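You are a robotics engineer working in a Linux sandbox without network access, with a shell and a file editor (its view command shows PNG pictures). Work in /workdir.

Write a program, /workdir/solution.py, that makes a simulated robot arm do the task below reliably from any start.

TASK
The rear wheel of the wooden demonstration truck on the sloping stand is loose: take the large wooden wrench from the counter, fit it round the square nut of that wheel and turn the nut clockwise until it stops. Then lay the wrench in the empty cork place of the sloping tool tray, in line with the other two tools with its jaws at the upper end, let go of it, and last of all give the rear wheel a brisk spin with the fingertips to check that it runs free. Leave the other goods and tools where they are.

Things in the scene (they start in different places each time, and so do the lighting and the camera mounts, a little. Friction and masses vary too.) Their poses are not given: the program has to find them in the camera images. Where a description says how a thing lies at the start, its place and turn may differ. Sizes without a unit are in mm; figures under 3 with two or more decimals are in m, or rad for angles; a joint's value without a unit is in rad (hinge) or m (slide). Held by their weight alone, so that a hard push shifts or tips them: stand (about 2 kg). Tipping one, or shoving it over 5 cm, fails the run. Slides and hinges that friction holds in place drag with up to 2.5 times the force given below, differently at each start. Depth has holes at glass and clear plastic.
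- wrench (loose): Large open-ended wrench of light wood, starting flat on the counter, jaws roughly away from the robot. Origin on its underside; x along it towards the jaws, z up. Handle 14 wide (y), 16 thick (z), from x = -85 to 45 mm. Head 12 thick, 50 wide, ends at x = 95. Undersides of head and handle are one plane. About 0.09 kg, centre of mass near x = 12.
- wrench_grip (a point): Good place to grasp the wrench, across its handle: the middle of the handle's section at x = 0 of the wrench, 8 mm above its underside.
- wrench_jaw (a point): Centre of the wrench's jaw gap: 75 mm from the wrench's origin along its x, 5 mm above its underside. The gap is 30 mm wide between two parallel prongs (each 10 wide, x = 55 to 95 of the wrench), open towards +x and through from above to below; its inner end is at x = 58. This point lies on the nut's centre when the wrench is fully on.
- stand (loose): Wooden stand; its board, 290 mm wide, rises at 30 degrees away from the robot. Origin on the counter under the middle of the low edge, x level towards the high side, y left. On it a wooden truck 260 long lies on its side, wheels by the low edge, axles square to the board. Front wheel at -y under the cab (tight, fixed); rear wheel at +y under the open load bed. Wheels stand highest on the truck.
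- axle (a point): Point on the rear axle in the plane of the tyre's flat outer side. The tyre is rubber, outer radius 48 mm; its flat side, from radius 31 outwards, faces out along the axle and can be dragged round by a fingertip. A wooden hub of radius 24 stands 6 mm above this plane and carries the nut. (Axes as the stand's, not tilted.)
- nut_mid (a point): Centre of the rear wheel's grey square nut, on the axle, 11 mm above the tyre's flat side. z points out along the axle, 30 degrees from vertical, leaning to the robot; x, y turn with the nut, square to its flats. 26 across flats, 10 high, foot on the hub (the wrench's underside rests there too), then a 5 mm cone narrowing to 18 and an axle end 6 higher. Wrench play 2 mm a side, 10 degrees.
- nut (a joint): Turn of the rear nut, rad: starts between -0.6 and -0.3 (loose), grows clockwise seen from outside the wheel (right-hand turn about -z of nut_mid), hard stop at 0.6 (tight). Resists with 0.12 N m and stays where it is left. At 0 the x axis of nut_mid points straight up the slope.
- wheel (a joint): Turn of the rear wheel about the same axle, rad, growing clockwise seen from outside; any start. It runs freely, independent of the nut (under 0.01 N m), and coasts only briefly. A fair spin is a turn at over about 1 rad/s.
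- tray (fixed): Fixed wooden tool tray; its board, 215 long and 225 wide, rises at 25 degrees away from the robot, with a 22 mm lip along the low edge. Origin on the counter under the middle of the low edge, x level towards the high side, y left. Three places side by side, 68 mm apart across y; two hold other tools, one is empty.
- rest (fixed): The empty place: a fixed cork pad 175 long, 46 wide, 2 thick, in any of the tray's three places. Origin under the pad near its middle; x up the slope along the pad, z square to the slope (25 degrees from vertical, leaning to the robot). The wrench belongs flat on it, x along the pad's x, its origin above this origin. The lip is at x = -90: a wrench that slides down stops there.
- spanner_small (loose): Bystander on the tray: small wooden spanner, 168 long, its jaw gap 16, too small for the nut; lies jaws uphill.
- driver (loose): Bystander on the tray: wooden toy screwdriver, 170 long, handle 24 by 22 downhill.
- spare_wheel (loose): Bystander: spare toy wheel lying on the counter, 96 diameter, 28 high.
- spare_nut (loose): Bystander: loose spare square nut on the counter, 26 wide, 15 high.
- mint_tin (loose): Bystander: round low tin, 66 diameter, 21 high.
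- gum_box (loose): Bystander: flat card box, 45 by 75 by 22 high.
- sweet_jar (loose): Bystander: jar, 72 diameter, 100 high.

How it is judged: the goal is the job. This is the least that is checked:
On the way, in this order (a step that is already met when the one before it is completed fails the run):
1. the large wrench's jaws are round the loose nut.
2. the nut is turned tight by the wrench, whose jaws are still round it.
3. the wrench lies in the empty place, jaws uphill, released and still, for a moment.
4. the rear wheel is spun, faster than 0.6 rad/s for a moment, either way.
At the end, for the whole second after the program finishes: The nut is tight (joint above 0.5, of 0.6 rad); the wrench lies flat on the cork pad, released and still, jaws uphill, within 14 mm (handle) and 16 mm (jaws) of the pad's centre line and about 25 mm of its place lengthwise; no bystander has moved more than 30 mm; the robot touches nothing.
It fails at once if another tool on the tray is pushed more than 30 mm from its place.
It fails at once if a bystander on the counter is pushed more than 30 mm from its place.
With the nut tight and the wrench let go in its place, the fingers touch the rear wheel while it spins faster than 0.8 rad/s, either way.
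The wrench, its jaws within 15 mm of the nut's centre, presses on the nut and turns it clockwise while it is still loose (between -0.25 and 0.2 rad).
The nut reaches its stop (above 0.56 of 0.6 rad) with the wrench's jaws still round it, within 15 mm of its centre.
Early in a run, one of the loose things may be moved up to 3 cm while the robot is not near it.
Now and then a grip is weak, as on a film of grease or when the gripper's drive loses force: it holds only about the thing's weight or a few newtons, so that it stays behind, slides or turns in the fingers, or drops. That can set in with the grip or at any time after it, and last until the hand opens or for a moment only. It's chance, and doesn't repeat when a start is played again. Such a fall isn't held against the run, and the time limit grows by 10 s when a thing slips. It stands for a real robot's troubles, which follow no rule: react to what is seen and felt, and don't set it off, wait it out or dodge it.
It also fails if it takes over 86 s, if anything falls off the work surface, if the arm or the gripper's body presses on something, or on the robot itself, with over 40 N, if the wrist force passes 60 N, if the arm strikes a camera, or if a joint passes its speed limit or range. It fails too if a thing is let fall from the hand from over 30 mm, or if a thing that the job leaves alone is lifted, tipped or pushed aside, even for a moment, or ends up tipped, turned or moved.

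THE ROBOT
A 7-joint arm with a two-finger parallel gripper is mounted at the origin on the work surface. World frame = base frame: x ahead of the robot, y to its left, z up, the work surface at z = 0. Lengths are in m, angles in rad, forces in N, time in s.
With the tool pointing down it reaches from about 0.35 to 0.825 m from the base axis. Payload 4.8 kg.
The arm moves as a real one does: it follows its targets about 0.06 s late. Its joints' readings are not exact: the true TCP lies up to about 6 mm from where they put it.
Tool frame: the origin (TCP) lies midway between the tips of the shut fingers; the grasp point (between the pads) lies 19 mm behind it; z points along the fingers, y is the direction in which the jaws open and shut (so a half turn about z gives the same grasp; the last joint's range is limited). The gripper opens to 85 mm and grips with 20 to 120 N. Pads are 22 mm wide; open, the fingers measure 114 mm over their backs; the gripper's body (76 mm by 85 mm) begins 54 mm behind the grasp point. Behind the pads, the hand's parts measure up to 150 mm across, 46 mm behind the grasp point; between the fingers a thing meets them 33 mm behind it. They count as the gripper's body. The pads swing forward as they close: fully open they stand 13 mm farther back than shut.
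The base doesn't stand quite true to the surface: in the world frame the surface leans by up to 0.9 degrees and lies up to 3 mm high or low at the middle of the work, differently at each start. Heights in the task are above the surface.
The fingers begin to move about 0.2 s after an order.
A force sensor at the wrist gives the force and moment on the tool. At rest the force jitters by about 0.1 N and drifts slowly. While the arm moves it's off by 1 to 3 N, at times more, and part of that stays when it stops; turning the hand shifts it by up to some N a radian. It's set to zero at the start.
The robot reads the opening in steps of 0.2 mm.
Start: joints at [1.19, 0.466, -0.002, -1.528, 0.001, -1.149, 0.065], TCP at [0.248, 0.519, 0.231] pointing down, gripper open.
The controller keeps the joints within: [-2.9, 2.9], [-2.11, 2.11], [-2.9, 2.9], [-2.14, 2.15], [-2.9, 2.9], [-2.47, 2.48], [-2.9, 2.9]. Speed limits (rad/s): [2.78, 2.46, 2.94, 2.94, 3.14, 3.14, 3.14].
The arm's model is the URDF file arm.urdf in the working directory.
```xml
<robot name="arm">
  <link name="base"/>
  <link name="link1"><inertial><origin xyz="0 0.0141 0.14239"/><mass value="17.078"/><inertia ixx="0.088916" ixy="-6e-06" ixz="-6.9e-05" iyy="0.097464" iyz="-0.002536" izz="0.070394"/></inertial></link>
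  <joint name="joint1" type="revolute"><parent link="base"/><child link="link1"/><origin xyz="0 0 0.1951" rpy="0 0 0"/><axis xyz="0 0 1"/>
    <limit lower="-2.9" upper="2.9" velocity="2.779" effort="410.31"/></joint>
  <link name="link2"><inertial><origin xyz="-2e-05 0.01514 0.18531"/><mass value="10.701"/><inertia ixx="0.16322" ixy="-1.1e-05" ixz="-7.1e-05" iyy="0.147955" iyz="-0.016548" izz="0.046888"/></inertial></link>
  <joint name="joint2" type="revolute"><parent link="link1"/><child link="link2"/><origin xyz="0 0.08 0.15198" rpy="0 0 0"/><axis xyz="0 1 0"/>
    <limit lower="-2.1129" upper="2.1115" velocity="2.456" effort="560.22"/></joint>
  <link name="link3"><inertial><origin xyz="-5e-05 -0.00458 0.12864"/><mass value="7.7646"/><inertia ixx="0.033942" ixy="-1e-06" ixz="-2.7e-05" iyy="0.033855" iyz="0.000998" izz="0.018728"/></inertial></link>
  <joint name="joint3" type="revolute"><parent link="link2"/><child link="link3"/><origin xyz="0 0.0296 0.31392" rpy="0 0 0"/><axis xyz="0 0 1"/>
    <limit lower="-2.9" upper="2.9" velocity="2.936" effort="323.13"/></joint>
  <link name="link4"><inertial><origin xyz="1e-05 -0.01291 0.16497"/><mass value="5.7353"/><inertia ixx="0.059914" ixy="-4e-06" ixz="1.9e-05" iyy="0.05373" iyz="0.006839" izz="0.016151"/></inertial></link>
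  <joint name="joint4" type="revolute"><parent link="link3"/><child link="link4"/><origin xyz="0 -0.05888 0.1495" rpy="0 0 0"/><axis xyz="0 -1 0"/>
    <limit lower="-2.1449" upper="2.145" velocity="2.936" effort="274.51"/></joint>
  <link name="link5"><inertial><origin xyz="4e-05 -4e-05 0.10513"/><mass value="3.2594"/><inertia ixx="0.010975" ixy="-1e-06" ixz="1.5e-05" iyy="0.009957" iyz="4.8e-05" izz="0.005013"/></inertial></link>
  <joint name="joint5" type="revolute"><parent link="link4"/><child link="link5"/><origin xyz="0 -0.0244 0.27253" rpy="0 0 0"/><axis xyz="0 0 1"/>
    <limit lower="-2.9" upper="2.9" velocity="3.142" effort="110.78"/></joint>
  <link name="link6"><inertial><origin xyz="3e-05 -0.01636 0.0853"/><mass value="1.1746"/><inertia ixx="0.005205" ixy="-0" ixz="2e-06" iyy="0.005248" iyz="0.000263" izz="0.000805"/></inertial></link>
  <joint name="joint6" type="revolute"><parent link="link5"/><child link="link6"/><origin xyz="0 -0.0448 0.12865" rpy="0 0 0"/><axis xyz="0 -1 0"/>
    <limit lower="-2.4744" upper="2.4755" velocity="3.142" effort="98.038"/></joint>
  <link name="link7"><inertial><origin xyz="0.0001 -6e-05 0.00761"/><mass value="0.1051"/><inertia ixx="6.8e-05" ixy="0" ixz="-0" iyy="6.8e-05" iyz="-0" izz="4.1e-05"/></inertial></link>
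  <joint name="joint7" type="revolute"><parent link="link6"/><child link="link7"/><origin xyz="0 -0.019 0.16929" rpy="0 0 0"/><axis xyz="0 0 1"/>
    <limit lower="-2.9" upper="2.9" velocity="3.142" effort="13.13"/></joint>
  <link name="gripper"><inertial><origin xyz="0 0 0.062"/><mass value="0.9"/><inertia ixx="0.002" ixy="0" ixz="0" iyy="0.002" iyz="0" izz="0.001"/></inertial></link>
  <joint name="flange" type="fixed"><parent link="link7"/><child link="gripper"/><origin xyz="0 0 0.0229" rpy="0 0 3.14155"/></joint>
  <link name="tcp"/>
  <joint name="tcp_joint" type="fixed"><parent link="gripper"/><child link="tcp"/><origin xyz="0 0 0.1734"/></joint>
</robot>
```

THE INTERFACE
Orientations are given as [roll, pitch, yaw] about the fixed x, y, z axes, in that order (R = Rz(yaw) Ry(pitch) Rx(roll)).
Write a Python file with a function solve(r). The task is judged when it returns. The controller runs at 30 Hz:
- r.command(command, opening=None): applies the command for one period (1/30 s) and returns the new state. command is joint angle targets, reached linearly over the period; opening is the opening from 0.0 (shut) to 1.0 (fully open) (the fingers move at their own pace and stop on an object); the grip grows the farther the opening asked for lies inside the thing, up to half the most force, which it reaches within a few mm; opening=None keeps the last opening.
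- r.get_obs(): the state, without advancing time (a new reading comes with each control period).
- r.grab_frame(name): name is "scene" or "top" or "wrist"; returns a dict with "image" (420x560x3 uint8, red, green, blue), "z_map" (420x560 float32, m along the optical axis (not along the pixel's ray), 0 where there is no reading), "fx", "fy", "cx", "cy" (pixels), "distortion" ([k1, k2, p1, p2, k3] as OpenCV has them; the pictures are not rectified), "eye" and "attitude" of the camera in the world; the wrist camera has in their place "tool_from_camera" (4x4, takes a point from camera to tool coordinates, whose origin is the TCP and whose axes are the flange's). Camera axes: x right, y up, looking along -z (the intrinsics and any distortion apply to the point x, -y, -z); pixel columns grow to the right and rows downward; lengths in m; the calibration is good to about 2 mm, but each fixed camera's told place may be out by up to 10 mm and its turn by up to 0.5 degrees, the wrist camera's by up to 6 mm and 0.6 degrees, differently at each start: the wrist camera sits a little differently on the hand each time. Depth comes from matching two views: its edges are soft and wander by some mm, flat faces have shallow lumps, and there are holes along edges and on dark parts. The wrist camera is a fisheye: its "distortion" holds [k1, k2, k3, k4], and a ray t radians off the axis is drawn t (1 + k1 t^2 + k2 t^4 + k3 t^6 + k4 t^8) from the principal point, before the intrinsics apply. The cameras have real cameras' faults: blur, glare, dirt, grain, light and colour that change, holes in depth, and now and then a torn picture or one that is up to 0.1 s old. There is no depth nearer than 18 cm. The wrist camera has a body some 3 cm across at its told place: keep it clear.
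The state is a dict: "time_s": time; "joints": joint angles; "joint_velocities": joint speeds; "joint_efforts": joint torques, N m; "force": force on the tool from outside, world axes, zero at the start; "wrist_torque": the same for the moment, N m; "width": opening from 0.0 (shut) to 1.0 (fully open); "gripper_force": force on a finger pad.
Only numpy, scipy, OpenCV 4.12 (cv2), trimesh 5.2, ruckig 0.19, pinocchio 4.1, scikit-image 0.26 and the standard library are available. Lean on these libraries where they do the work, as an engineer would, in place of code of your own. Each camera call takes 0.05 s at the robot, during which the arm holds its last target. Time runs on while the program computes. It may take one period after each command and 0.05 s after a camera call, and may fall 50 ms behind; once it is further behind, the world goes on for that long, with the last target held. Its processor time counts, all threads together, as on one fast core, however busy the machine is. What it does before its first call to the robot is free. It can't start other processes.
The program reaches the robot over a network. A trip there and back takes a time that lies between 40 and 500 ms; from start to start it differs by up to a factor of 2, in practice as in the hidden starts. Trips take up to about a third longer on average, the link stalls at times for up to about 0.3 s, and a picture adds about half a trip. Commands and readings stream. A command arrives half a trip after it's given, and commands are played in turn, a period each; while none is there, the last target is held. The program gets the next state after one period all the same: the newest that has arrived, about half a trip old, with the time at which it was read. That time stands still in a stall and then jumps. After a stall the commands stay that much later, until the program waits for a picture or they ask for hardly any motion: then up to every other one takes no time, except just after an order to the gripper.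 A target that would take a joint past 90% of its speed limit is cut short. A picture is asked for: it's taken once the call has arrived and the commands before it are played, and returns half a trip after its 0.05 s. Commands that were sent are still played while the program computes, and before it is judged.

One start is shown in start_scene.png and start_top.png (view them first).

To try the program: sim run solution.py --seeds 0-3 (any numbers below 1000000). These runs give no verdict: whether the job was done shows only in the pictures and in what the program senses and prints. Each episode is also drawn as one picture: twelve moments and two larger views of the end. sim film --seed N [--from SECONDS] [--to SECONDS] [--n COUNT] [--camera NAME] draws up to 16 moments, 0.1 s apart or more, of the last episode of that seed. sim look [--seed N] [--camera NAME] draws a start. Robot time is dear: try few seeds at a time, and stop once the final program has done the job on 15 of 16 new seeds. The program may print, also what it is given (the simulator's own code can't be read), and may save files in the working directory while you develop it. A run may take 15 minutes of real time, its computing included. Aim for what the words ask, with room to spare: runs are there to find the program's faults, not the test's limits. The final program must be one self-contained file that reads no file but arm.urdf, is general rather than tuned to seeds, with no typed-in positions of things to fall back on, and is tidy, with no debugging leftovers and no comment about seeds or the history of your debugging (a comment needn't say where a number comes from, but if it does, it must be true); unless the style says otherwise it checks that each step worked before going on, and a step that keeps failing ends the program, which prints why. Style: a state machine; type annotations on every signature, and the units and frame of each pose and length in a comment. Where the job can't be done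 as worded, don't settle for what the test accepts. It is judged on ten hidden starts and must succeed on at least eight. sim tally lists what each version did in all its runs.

View /workdir/start_scene.png

View /workdir/start_top.png

```bash
cd /workdir; ls -la; sim --help; sim run --help; sim look --help; sim film --help; nproc; python3 -V; pip list 2>/dev/null
```

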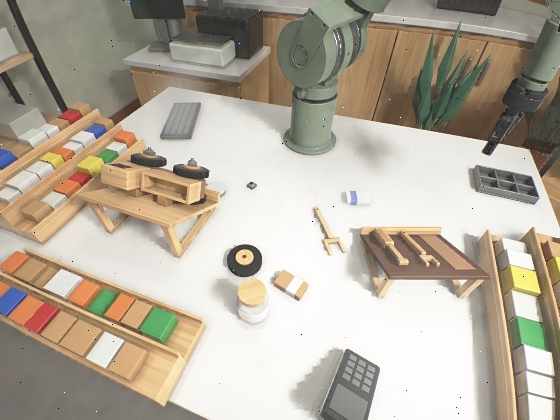

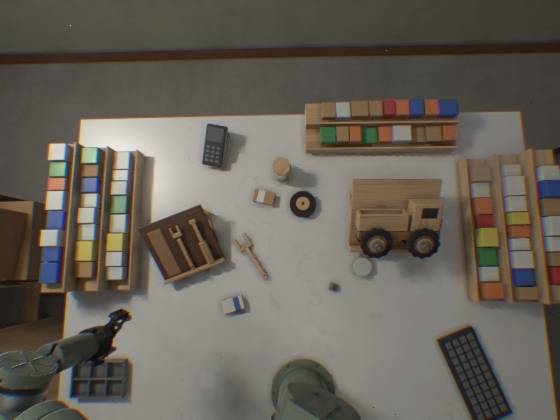

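```text
total 584
drwxr-xr-x  3 agent agent   4096 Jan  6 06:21 .
drwxr-xr-x 23 root  root    4096 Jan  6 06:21 ..
-rw-r--r--  1 agent agent   3493 Jan  1  1970 arm.urdf
drwxr-xr-x  2 agent agent   4096 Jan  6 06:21 pics
-rw-r--r--  1 agent agent 303906 Jan  1  1970 start_scene.png
-rw-r--r--  1 agent agent 271465 Jan  1  1970 start_top.png
usage: sim [-h] {run,look,film,tally} ...

positional arguments:
  {run,look,film,tally}

options:
  -h, --help            show this help message and exit
usage: sim run [-h] [--seeds SEEDS] [--film] program

positional arguments:
  program

options:
  -h, --help     show this help message and exit
  --seeds SEEDS
  --film
usage: sim look [-h] [--seed SEED] [--camera CAMERA]

options:
  -h, --help       show this help message and exit
  --seed SEED
  --camera CAMERA
usage: sim film [-h] [--seed SEED] [--from START] [--to STOP] [--n N]
                [--camera CAMERA]

options:
  -h, --help       show this help message and exit
  --seed SEED
  --from START
  --to STOP
  --n N
  --camera CAMERA
4
Python 3.13.15
```

```bash
cd /workdir; for s in 1 2 3; do sim look --seed $s --camera top; done; sim look --seed 1 --camera wrist; sim look --seed 1; ls pics; sim tally; cat arm.urdf | head -5
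```

```text
picture: /workdir/pics/look_1.png
picture: /workdir/pics/look_2.png
picture: /workdir/pics/look_3.png
picture: /workdir/pics/look_4.png
picture: /workdir/pics/look_5.png
look_1.png
look_2.png
look_3.png
look_4.png
look_5.png
no runs yet
<robot name="arm">
  <link name="base"/>
  <link name="link1"><inertial><origin xyz="0 0.0141 0.14239"/><mass value="17.078"/><inertia ixx="0.088916" ixy="-6e-06" ixz="-6.9e-05" iyy="0.097464" iyz="-0.002536" izz="0.070394"/></inertial></link>
  <joint name="joint1" type="revolute"><parent link="base"/><child link="link1"/><origin xyz="0 0 0.1951" rpy="0 0 0"/><axis xyz="0 0 1"/>
    <limit lower="-2.9" upper="2.9" velocity="2.779" effort="410.31"/></joint>
```

```bash
cd /workdir; python3 -c "
import cv2,numpy as np
I=[cv2.imread(f'pics/look_{i}.png') for i in range(1,6)]
print([i.shape for i in I])
I.append(I[0]*0)
cv2.imwrite('m.png',np.vstack([np.hstack(I[:3]),np.hstack(I[3:])]))"
```

View /workdir/m.png

```text
[(420, 560, 3), (420, 560, 3), (420, 560, 3), (420, 560, 3), (420, 560, 3)]
```

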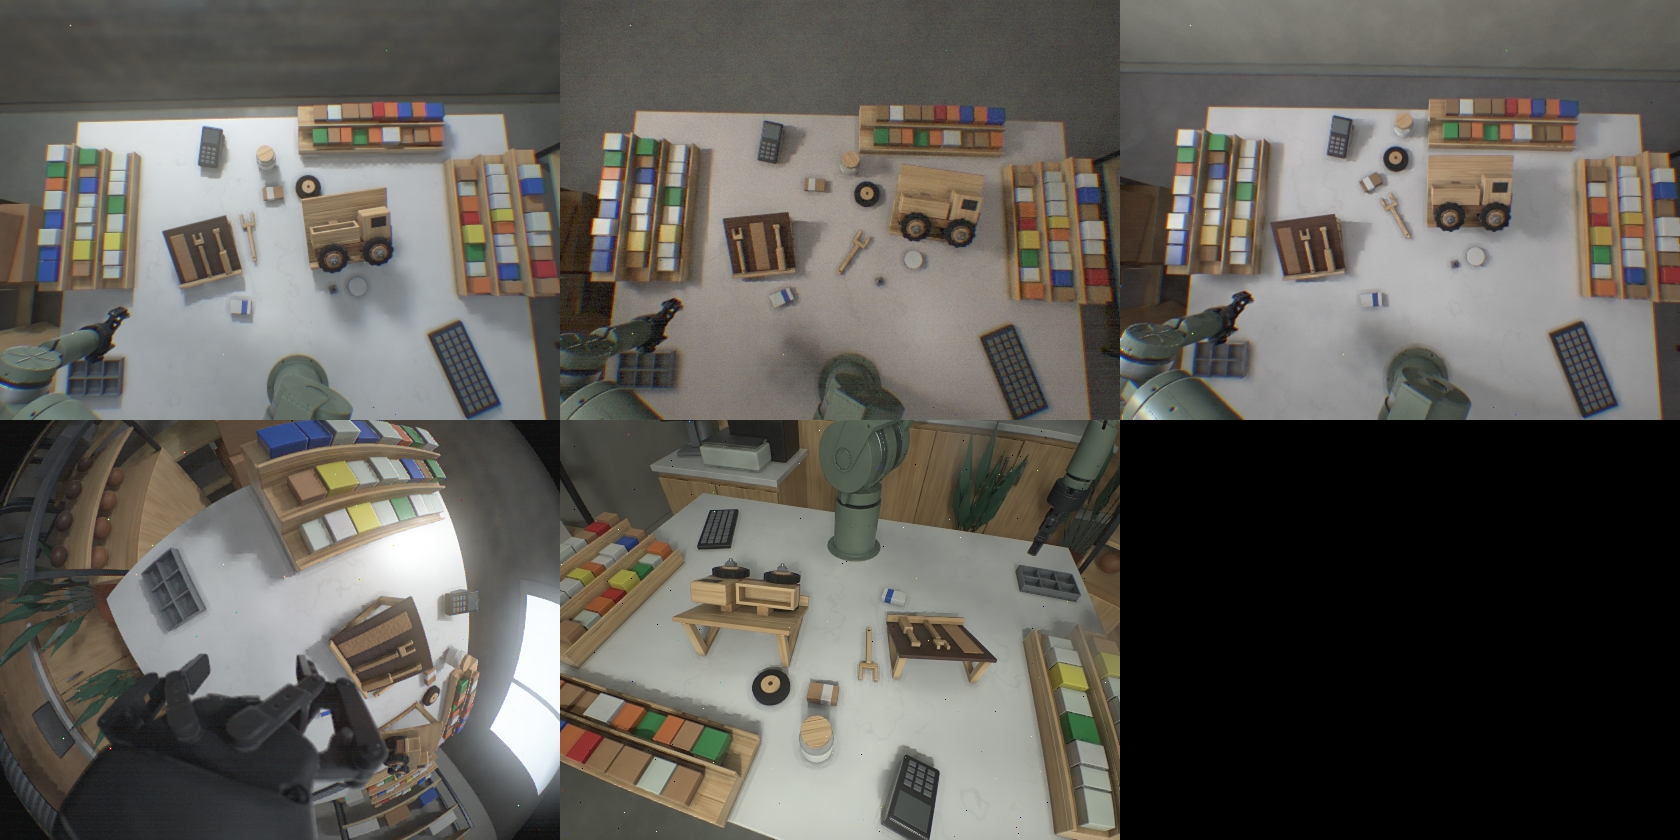

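```bash
cd /workdir; mkdir -p data dev; cat > dev/probe0.py <<'E'
import pickle, time, numpy as np
def solve(r):
    o=r.get_obs(); print(o)
    D={'obs':o}
    for n in ['top','scene','wrist','top']:
        f=r.grab_frame(n); D.setdefault(n,[]).append(f)
        print(n,{k:v for k,v in f.items() if k not in('image','z_map')}, r.get_obs()['time_s'])
    for i in range(5):
        print(r.command(o['joints'])['time_s'])
    pickle.dump(D,open(f'/workdir/data/p0_{time.time():.3f}.pkl','wb'))
E
sim run dev/probe0.py --seeds 0-5; ls data pics
```

```text
seed 0: ran (2.31 s)
  peaks (forces smoothed over 0.04 s; joint_speed as a share of its limit): {'wrist_N': 0.03, 'joint_speed': 0.0}
  printed:
    {'time_s': 0.0, 'joints': array([ 1.19038463e+00,  4.66220354e-01, -1.49459269e-03, -1.52817949e+00,
            8.60991132e-04, -1.14874020e+00,  6.46310056e-02]), 'joint_velocities': array([-1.05790739e-03, -3.89230747e-04, -8.83238571e-04, -3.01282838e-04,
            6.00468393e-04,  2.33940922e-03, -4.49869954e-05]), 'joint_efforts': array([-9.87352671e-02, -7.45009951e+01, -4.68446172e+00,  2.71046392e+01,
           -1.20818784e+00, -3.92277408e-02,  3.62632109e-03]), 'force': array([0., 0., 0.]), 'wrist_torque': array([-0.00312309, -0.00202013, -0.00469762]), 'gripper_force': 0.0, 'width': 1.0003747072599531}
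    top {'fx': 342.69374999999997, 'fy': 342.26500000000004, 'cx': 286.12375, 'cy': 211.53875000000002, 'distortion': array([-0.05285,  0.06207,  0.00023,  0.00036, -0.02104]), 'eye': array([0.42204462, 0.01382918, 1.24762876]), 'attitude': array([ 0.15704823,  0.00680552, -1.58095453])} 0.1417
    scene {'fx': 285.3025, 'fy': 284.13, 'cx': 263.12875, 'cy': 215.7475, 'distortion': array([ 0.023, -0.038,  0.   ,  0.   ,  0.   ]), 'eye': array([1.02226296, 0.18542522, 0.694136  ]), 'attitude': array([ 0.67411069, -0.01797423,  1.92574222])} 0.3583
    wrist {'fx': 151.34583333333333, 'fy': 151.34583333333333, 'cx': 279.5, 'cy': 209.5, 'distortion': array([ 0.1158, -0.0274,  0.    ,  0.    ]), 'tool_from_camera': array([[ 4.32081177e-04,  9.66268903e-01,  2.57534891e-01,
             6.52207862e-02],
           [ 9.99999087e-01, -7.47247349e-04,  1.12590994e-03,
             2.42991663e-02],
           [ 1.28037403e-03,  2.57534170e-01, -9.66268344e-01,
            -1.42347043e-01],
           [ 0.00000000e+00,  0.00000000e+00,  0.00000000e+00,
             1.00000000e+00]])} 0.5583
    top {'fx': 342.69374999999997, 'fy': 342.26500000000004, 'cx': 286.12375, 'cy': 211.53875000000002, 'distortion': array([-0.05285,  0.06207,  0.00023,  0.00036, -0.02104]), 'eye': array([0.42204462, 0.01382918, 1.24762876]), 'attitude': array([ 0.15704823,  0.00680552, -1.58095453])} 0.7167
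    0.775
    0.8083
    0.8333
    0.875
    0.9
seed 1: ran (2.38 s)
  peaks (forces smoothed over 0.04 s; joint_speed as a share of its limit): {'wrist_N': 0.02, 'joint_speed': 0.0}
  printed:
    {'time_s': 0.0, 'joints': array([ 1.19041772e+00,  4.66227105e-01, -1.52012407e-03, -1.52820400e+00,
            8.68157328e-04, -1.14869033e+00,  6.45918460e-02]), 'joint_velocities': array([-8.52986482e-04,  5.29698505e-06,  1.14414336e-03,  7.55419269e-04,
            5.04078620e-04,  9.94934669e-04,  5.07690969e-04]), 'joint_efforts': array([-9.78980481e-01, -9.63414005e+01, -4.81356047e+00,  2.73121147e+01,
           -1.23540520e+00,  5.58183606e-03,  3.54492683e-03]), 'force': array([0., 0., 0.]), 'wrist_torque': array([ 0.00463566, -0.01060617,  0.00313794]), 'gripper_force': 0.0, 'width': 1.0003747072599531}
    top {'fx': 342.69374999999997, 'fy': 342.26500000000004, 'cx': 286.12375, 'cy': 211.53875000000002, 'distortion': array([-0.05285,  0.06207,  0.00023,  0.00036, -0.02104]), 'eye': array([0.4149731 , 0.03736765, 1.26506091]), 'attitude': array([ 0.15392612,  0.00561441, -1.59065385])} 0.15
    scene {'fx': 285.3025, 'fy': 284.13, 'cx': 263.12875, 'cy': 215.7475, 'distortion': array([ 0.023, -0.038,  0.   ,  0.   ,  0.   ]), 'eye': array([1.03460687, 0.17149883, 0.64235947]), 'attitude': array([ 0.70715847, -0.010888  ,  1.86075722])} 0.35
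    wrist {'fx': 151.34583333333333, 'fy': 151.34583333333333, 'cx': 279.5, 'cy': 209.5, 'distortion': array([ 0.1158, -0.0274,  0.    ,  0.    ]), 'tool_from_camera': array([[ 4.32081177e-04,  9.66268903e-01,  2.57534891e-01,
             6.52208966e-02],
           [ 9.99999087e-01, -7.47247349e-04,  1.12590994e-03,
             2.42976406e-02],
           [ 1.28037403e-03,  2.57534170e-01, -9.66268344e-01,
            -1.42342059e-01],
           [ 0.00000000e+00,  0.00000000e+00,  0.00000000e+00,
             1.00000000e+00]])} 0.5833
    top {'fx': 342.69374999999997, 'fy': 342.26500000000004, 'cx': 286.12375, 'cy': 211.53875000000002, 'distortion': array([-0.05285,  0.06207,  0.00023,  0.00036, -0.02104]), 'eye': array([0.4149731 , 0.03736765, 1.26506091]), 'attitude': array([ 0.15392612,  0.00561441, -1.59065385])} 0.7833
    0.825
    0.8583
    0.8833
    0.9167
    0.9583
seed 2: ran (2.41 s)
  peaks (forces smoothed over 0.04 s; joint_speed as a share of its limit): {'wrist_N': 0.03, 'joint_speed': 0.0}
  printed:
    {'time_s': 0.0, 'joints': array([ 1.19042832e+00,  4.66239931e-01, -1.51022776e-03, -1.52818001e+00,
            8.44663289e-04, -1.14867140e+00,  6.46050133e-02]), 'joint_velocities': array([ 6.89181855e-04,  2.33564848e-04,  5.40183822e-04, -9.42192214e-04,
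            3.34651165e-04,  2.54418145e-04, -2.06270966e-05]), 'joint_efforts': array([ 1.01865819e-01, -9.79694544e+01, -4.65542951e+00,  3.77526635e+01,
           -1.19916420e+00, -4.89361667e-02, -6.84308096e-04]), 'force': array([0., 0., 0.]), 'wrist_torque': array([ 0.00116747,  0.00609079, -0.00331727]), 'gripper_force': 0.0, 'width': 1.0003747072599531}
    top {'fx': 342.69374999999997, 'fy': 342.26500000000004, 'cx': 286.12375, 'cy': 211.53875000000002, 'distortion': array([-0.05285,  0.06207,  0.00023,  0.00036, -0.02104]), 'eye': array([0.41084744, 0.03813091, 1.27174267]), 'attitude': array([ 0.16592306, -0.01593291, -1.55705868])} 0.2417
    scene {'fx': 285.3025, 'fy': 284.13, 'cx': 263.12875, 'cy': 215.7475, 'distortion': array([ 0.023, -0.038,  0.   ,  0.   ,  0.   ]), 'eye': array([1.03832324, 0.19358899, 0.67437013]), 'attitude': array([0.68799033, 0.00246064, 1.93726223])} 0.4083
    wrist {'fx': 151.34583333333333, 'fy': 151.34583333333333, 'cx': 279.5, 'cy': 209.5, 'distortion': array([ 0.1158, -0.0274,  0.    ,  0.    ]), 'tool_from_camera': array([[ 4.32081177e-04,  9.66268903e-01,  2.57534891e-01,
             6.52263156e-02],
           [ 9.99999087e-01, -7.47247349e-04,  1.12590994e-03,
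             2.42942529e-02],
           [ 1.28037403e-03,  2.57534170e-01, -9.66268344e-01,
            -1.42335537e-01],
           [ 0.00000000e+00,  0.00000000e+00,  0.00000000e+00,
             1.00000000e+00]])} 0.6333
    top {'fx': 342.69374999999997, 'fy': 342.26500000000004, 'cx': 286.12375, 'cy': 211.53875000000002, 'distortion': array([-0.05285,  0.06207,  0.00023,  0.00036, -0.02104]), 'eye': array([0.41084744, 0.03813091, 1.27174267]), 'attitude': array([ 0.16592306, -0.01593291, -1.55705868])} 0.825
    0.8667
    0.9
    0.9333
    0.9667
    1.0
seed 3: ran (2.08 s)
  peaks (forces smoothed over 0.04 s; joint_speed as a share of its limit): {'wrist_N': 0.04, 'joint_speed': 0.0}
  printed:
    {'time_s': 0.0, 'joints': array([ 1.19039461e+00,  4.66235479e-01, -1.53708330e-03, -1.52818259e+00,
            8.90733192e-04, -1.14869809e+00,  6.46112854e-02]), 'joint_velocities': array([ 0.0001277 ,  0.00056912, -0.00024092, -0.00061074,  0.00059287,
           -0.00049991, -0.00039206]), 'joint_efforts': array([ 1.10047348e+00, -9.78504644e+01, -4.21239957e+00,  2.70692132e+01,
           -1.15877208e+00, -4.27020057e-02,  4.38081240e-03]), 'force': array([0., 0., 0.]), 'wrist_torque': array([-0.00308523, -0.00428903, -0.00655867]), 'gripper_force': 0.0, 'width': 1.0003747072599531}
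    top {'fx': 342.69374999999997, 'fy': 342.26500000000004, 'cx': 286.12375, 'cy': 211.53875000000002, 'distortion': array([-0.05285,  0.06207,  0.00023,  0.00036, -0.02104]), 'eye': array([0.40785686, 0.02933659, 1.26779791]), 'attitude': array([ 0.14646357,  0.00884509, -1.54730959])} 0.1167
    scene {'fx': 285.3025, 'fy': 284.13, 'cx': 263.12875, 'cy': 215.7475, 'distortion': array([ 0.023, -0.038,  0.   ,  0.   ,  0.   ]), 'eye': array([1.03056714, 0.18314005, 0.67855954]), 'attitude': array([0.67147854, 0.00797059, 1.91327294])} 0.2583
    wrist {'fx': 151.34583333333333, 'fy': 151.34583333333333, 'cx': 279.5, 'cy': 209.5, 'distortion': array([ 0.1158, -0.0274,  0.    ,  0.    ]), 'tool_from_camera': array([[ 4.32081177e-04,  9.66268903e-01,  2.57534891e-01,
             6.52231684e-02],
           [ 9.99999087e-01, -7.47247349e-04,  1.12590994e-03,
             2.42976749e-02],
           [ 1.28037403e-03,  2.57534170e-01, -9.66268344e-01,
            -1.42344063e-01],
           [ 0.00000000e+00,  0.00000000e+00,  0.00000000e+00,
             1.00000000e+00]])} 0.4083
    top {'fx': 342.69374999999997, 'fy': 342.26500000000004, 'cx': 286.12375, 'cy': 211.53875000000002, 'distortion': array([-0.05285,  0.06207,  0.00023,  0.00036, -0.02104]), 'eye': array([0.40785686, 0.02933659, 1.26779791]), 'attitude': array([ 0.14646357,  0.00884509, -1.54730959])} 0.5417
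    0.575
    0.6083
    0.6417
    0.6833
    0.7167
seed 4: ran (2.23 s)
  peaks (forces smoothed over 0.04 s; joint_speed as a share of its limit): {'wrist_N': 0.03, 'joint_speed': 0.0}
  printed:
    {'time_s': 0.0, 'joints': array([ 1.19041800e+00,  4.66227543e-01, -1.51505594e-03, -1.52817269e+00,
            8.71569202e-04, -1.14870219e+00,  6.45681903e-02]), 'joint_velocities': array([-3.98334421e-04, -4.80269294e-04, -3.84458830e-04,  8.43416654e-05,
            5.56402779e-04, -3.82496090e-04, -2.03840255e-05]), 'joint_efforts': array([-7.01987785e-01, -9.63151692e+01, -4.68926284e+00,  2.73142841e+01,
           -1.22764425e+00,  1.08067719e-02, -1.63626979e-03]), 'force': array([0., 0., 0.]), 'wrist_torque': array([ 0.01218218, -0.00874975,  0.01308227]), 'gripper_force': 0.0, 'width': 1.0003747072599531}
    top {'fx': 342.69374999999997, 'fy': 342.26500000000004, 'cx': 286.12375, 'cy': 211.53875000000002, 'distortion': array([-0.05285,  0.06207,  0.00023,  0.00036, -0.02104]), 'eye': array([0.41231299, 0.02599794, 1.26918141]), 'attitude': array([ 0.15928448,  0.01175615, -1.56169844])} 0.1333
    scene {'fx': 285.3025, 'fy': 284.13, 'cx': 263.12875, 'cy': 215.7475, 'distortion': array([ 0.023, -0.038,  0.   ,  0.   ,  0.   ]), 'eye': array([1.04373682, 0.21171926, 0.6752545 ]), 'attitude': array([0.73087282, 0.00466195, 1.89346278])} 0.325
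    wrist {'fx': 151.34583333333333, 'fy': 151.34583333333333, 'cx': 279.5, 'cy': 209.5, 'distortion': array([ 0.1158, -0.0274,  0.    ,  0.    ]), 'tool_from_camera': array([[ 4.32081177e-04,  9.66268903e-01,  2.57534891e-01,
             6.52187466e-02],
           [ 9.99999087e-01, -7.47247349e-04,  1.12590994e-03,
             2.42981237e-02],
           [ 1.28037403e-03,  2.57534170e-01, -9.66268344e-01,
            -1.42341887e-01],
           [ 0.00000000e+00,  0.00000000e+00,  0.00000000e+00,
             1.00000000e+00]])} 0.4667
    top {'fx': 342.69374999999997, 'fy': 342.26500000000004, 'cx': 286.12375, 'cy': 211.53875000000002, 'distortion': array([-0.05285,  0.06207,  0.00023,  0.00036, -0.02104]), 'eye': array([0.41231299, 0.02599794, 1.26918141]), 'attitude': array([ 0.15928448,  0.01175615, -1.56169844])} 0.6833
    0.7083
    0.7417
    0.775
    0.7917
    0.8417
seed 5: ran (2.43 s)
  peaks (forces smoothed over 0.04 s; joint_speed as a share of its limit): {'wrist_N': 0.02, 'joint_speed': 0.0}
  printed:
    {'time_s': 0.0, 'joints': array([ 1.19041402e+00,  4.66220004e-01, -1.51872711e-03, -1.52821219e+00,
            8.74630996e-04, -1.14872377e+00,  6.45620988e-02]), 'joint_velocities': array([-0.00051431, -0.00084903,  0.00032518, -0.00010611,  0.00035461,
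           -0.0008312 , -0.00044518]), 'joint_efforts': array([-1.25914862e-01, -9.81004962e+01, -4.77624340e+00,  2.70321525e+01,
           -1.21215547e+00, -5.39614376e-02,  5.28896783e-03]), 'force': array([0., 0., 0.]), 'wrist_torque': array([-0.00102953,  0.00275574,  0.00441748]), 'gripper_force': 0.0, 'width': 1.0003747072599531}
    top {'fx': 342.69374999999997, 'fy': 342.26500000000004, 'cx': 286.12375, 'cy': 211.53875000000002, 'distortion': array([-0.05285,  0.06207,  0.00023,  0.00036, -0.02104]), 'eye': array([0.41164484, 0.03071543, 1.2526565 ]), 'attitude': array([ 0.15373112, -0.00388709, -1.58956739])} 0.1167
    scene {'fx': 285.3025, 'fy': 284.13, 'cx': 263.12875, 'cy': 215.7475, 'distortion': array([ 0.023, -0.038,  0.   ,  0.   ,  0.   ]), 'eye': array([1.03050349, 0.17284131, 0.67535314]), 'attitude': array([ 0.67919362, -0.02524209,  1.93866197])} 0.4917
    wrist {'fx': 151.34583333333333, 'fy': 151.34583333333333, 'cx': 279.5, 'cy': 209.5, 'distortion': array([ 0.1158, -0.0274,  0.    ,  0.    ]), 'tool_from_camera': array([[ 4.32081177e-04,  9.66268903e-01,  2.57534891e-01,
             6.52265884e-02],
           [ 9.99999087e-01, -7.47247349e-04,  1.12590994e-03,
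             2.42951991e-02],
           [ 1.28037403e-03,  2.57534170e-01, -9.66268344e-01,
            -1.42338809e-01],
           [ 0.00000000e+00,  0.00000000e+00,  0.00000000e+00,
             1.00000000e+00]])} 0.6583
    top {'fx': 342.69374999999997, 'fy': 342.26500000000004, 'cx': 286.12375, 'cy': 211.53875000000002, 'distortion': array([-0.05285,  0.06207,  0.00023,  0.00036, -0.02104]), 'eye': array([0.41164484, 0.03071543, 1.2526565 ]), 'attitude': array([ 0.15373112, -0.00388709, -1.58956739])} 0.85
    0.8917
    0.9167
    0.9667
    0.9917
    1.025
seed 0 drawn, picture: /workdir/pics/film_6_0.png
seed 1 drawn, picture: /workdir/pics/film_6_1.png
seed 2 drawn, picture: /workdir/pics/film_6_2.png
seed 3 drawn, picture: /workdir/pics/film_6_3.png
seed 4 drawn, picture: /workdir/pics/film_6_4.png
seed 5 drawn, picture: /workdir/pics/film_6_5.png
6 run
data:
p0_1799216564.454.pkl
p0_1799216565.169.pkl
p0_1799216565.342.pkl
p0_1799216566.472.pkl
p0_1799216574.764.pkl
p0_1799216575.434.pkl

pics:
film_6_0.png
film_6_1.png
film_6_2.png
film_6_3.png
film_6_4.png
film_6_5.png
look_1.png
look_2.png
look_3.png
look_4.png
look_5.png
```

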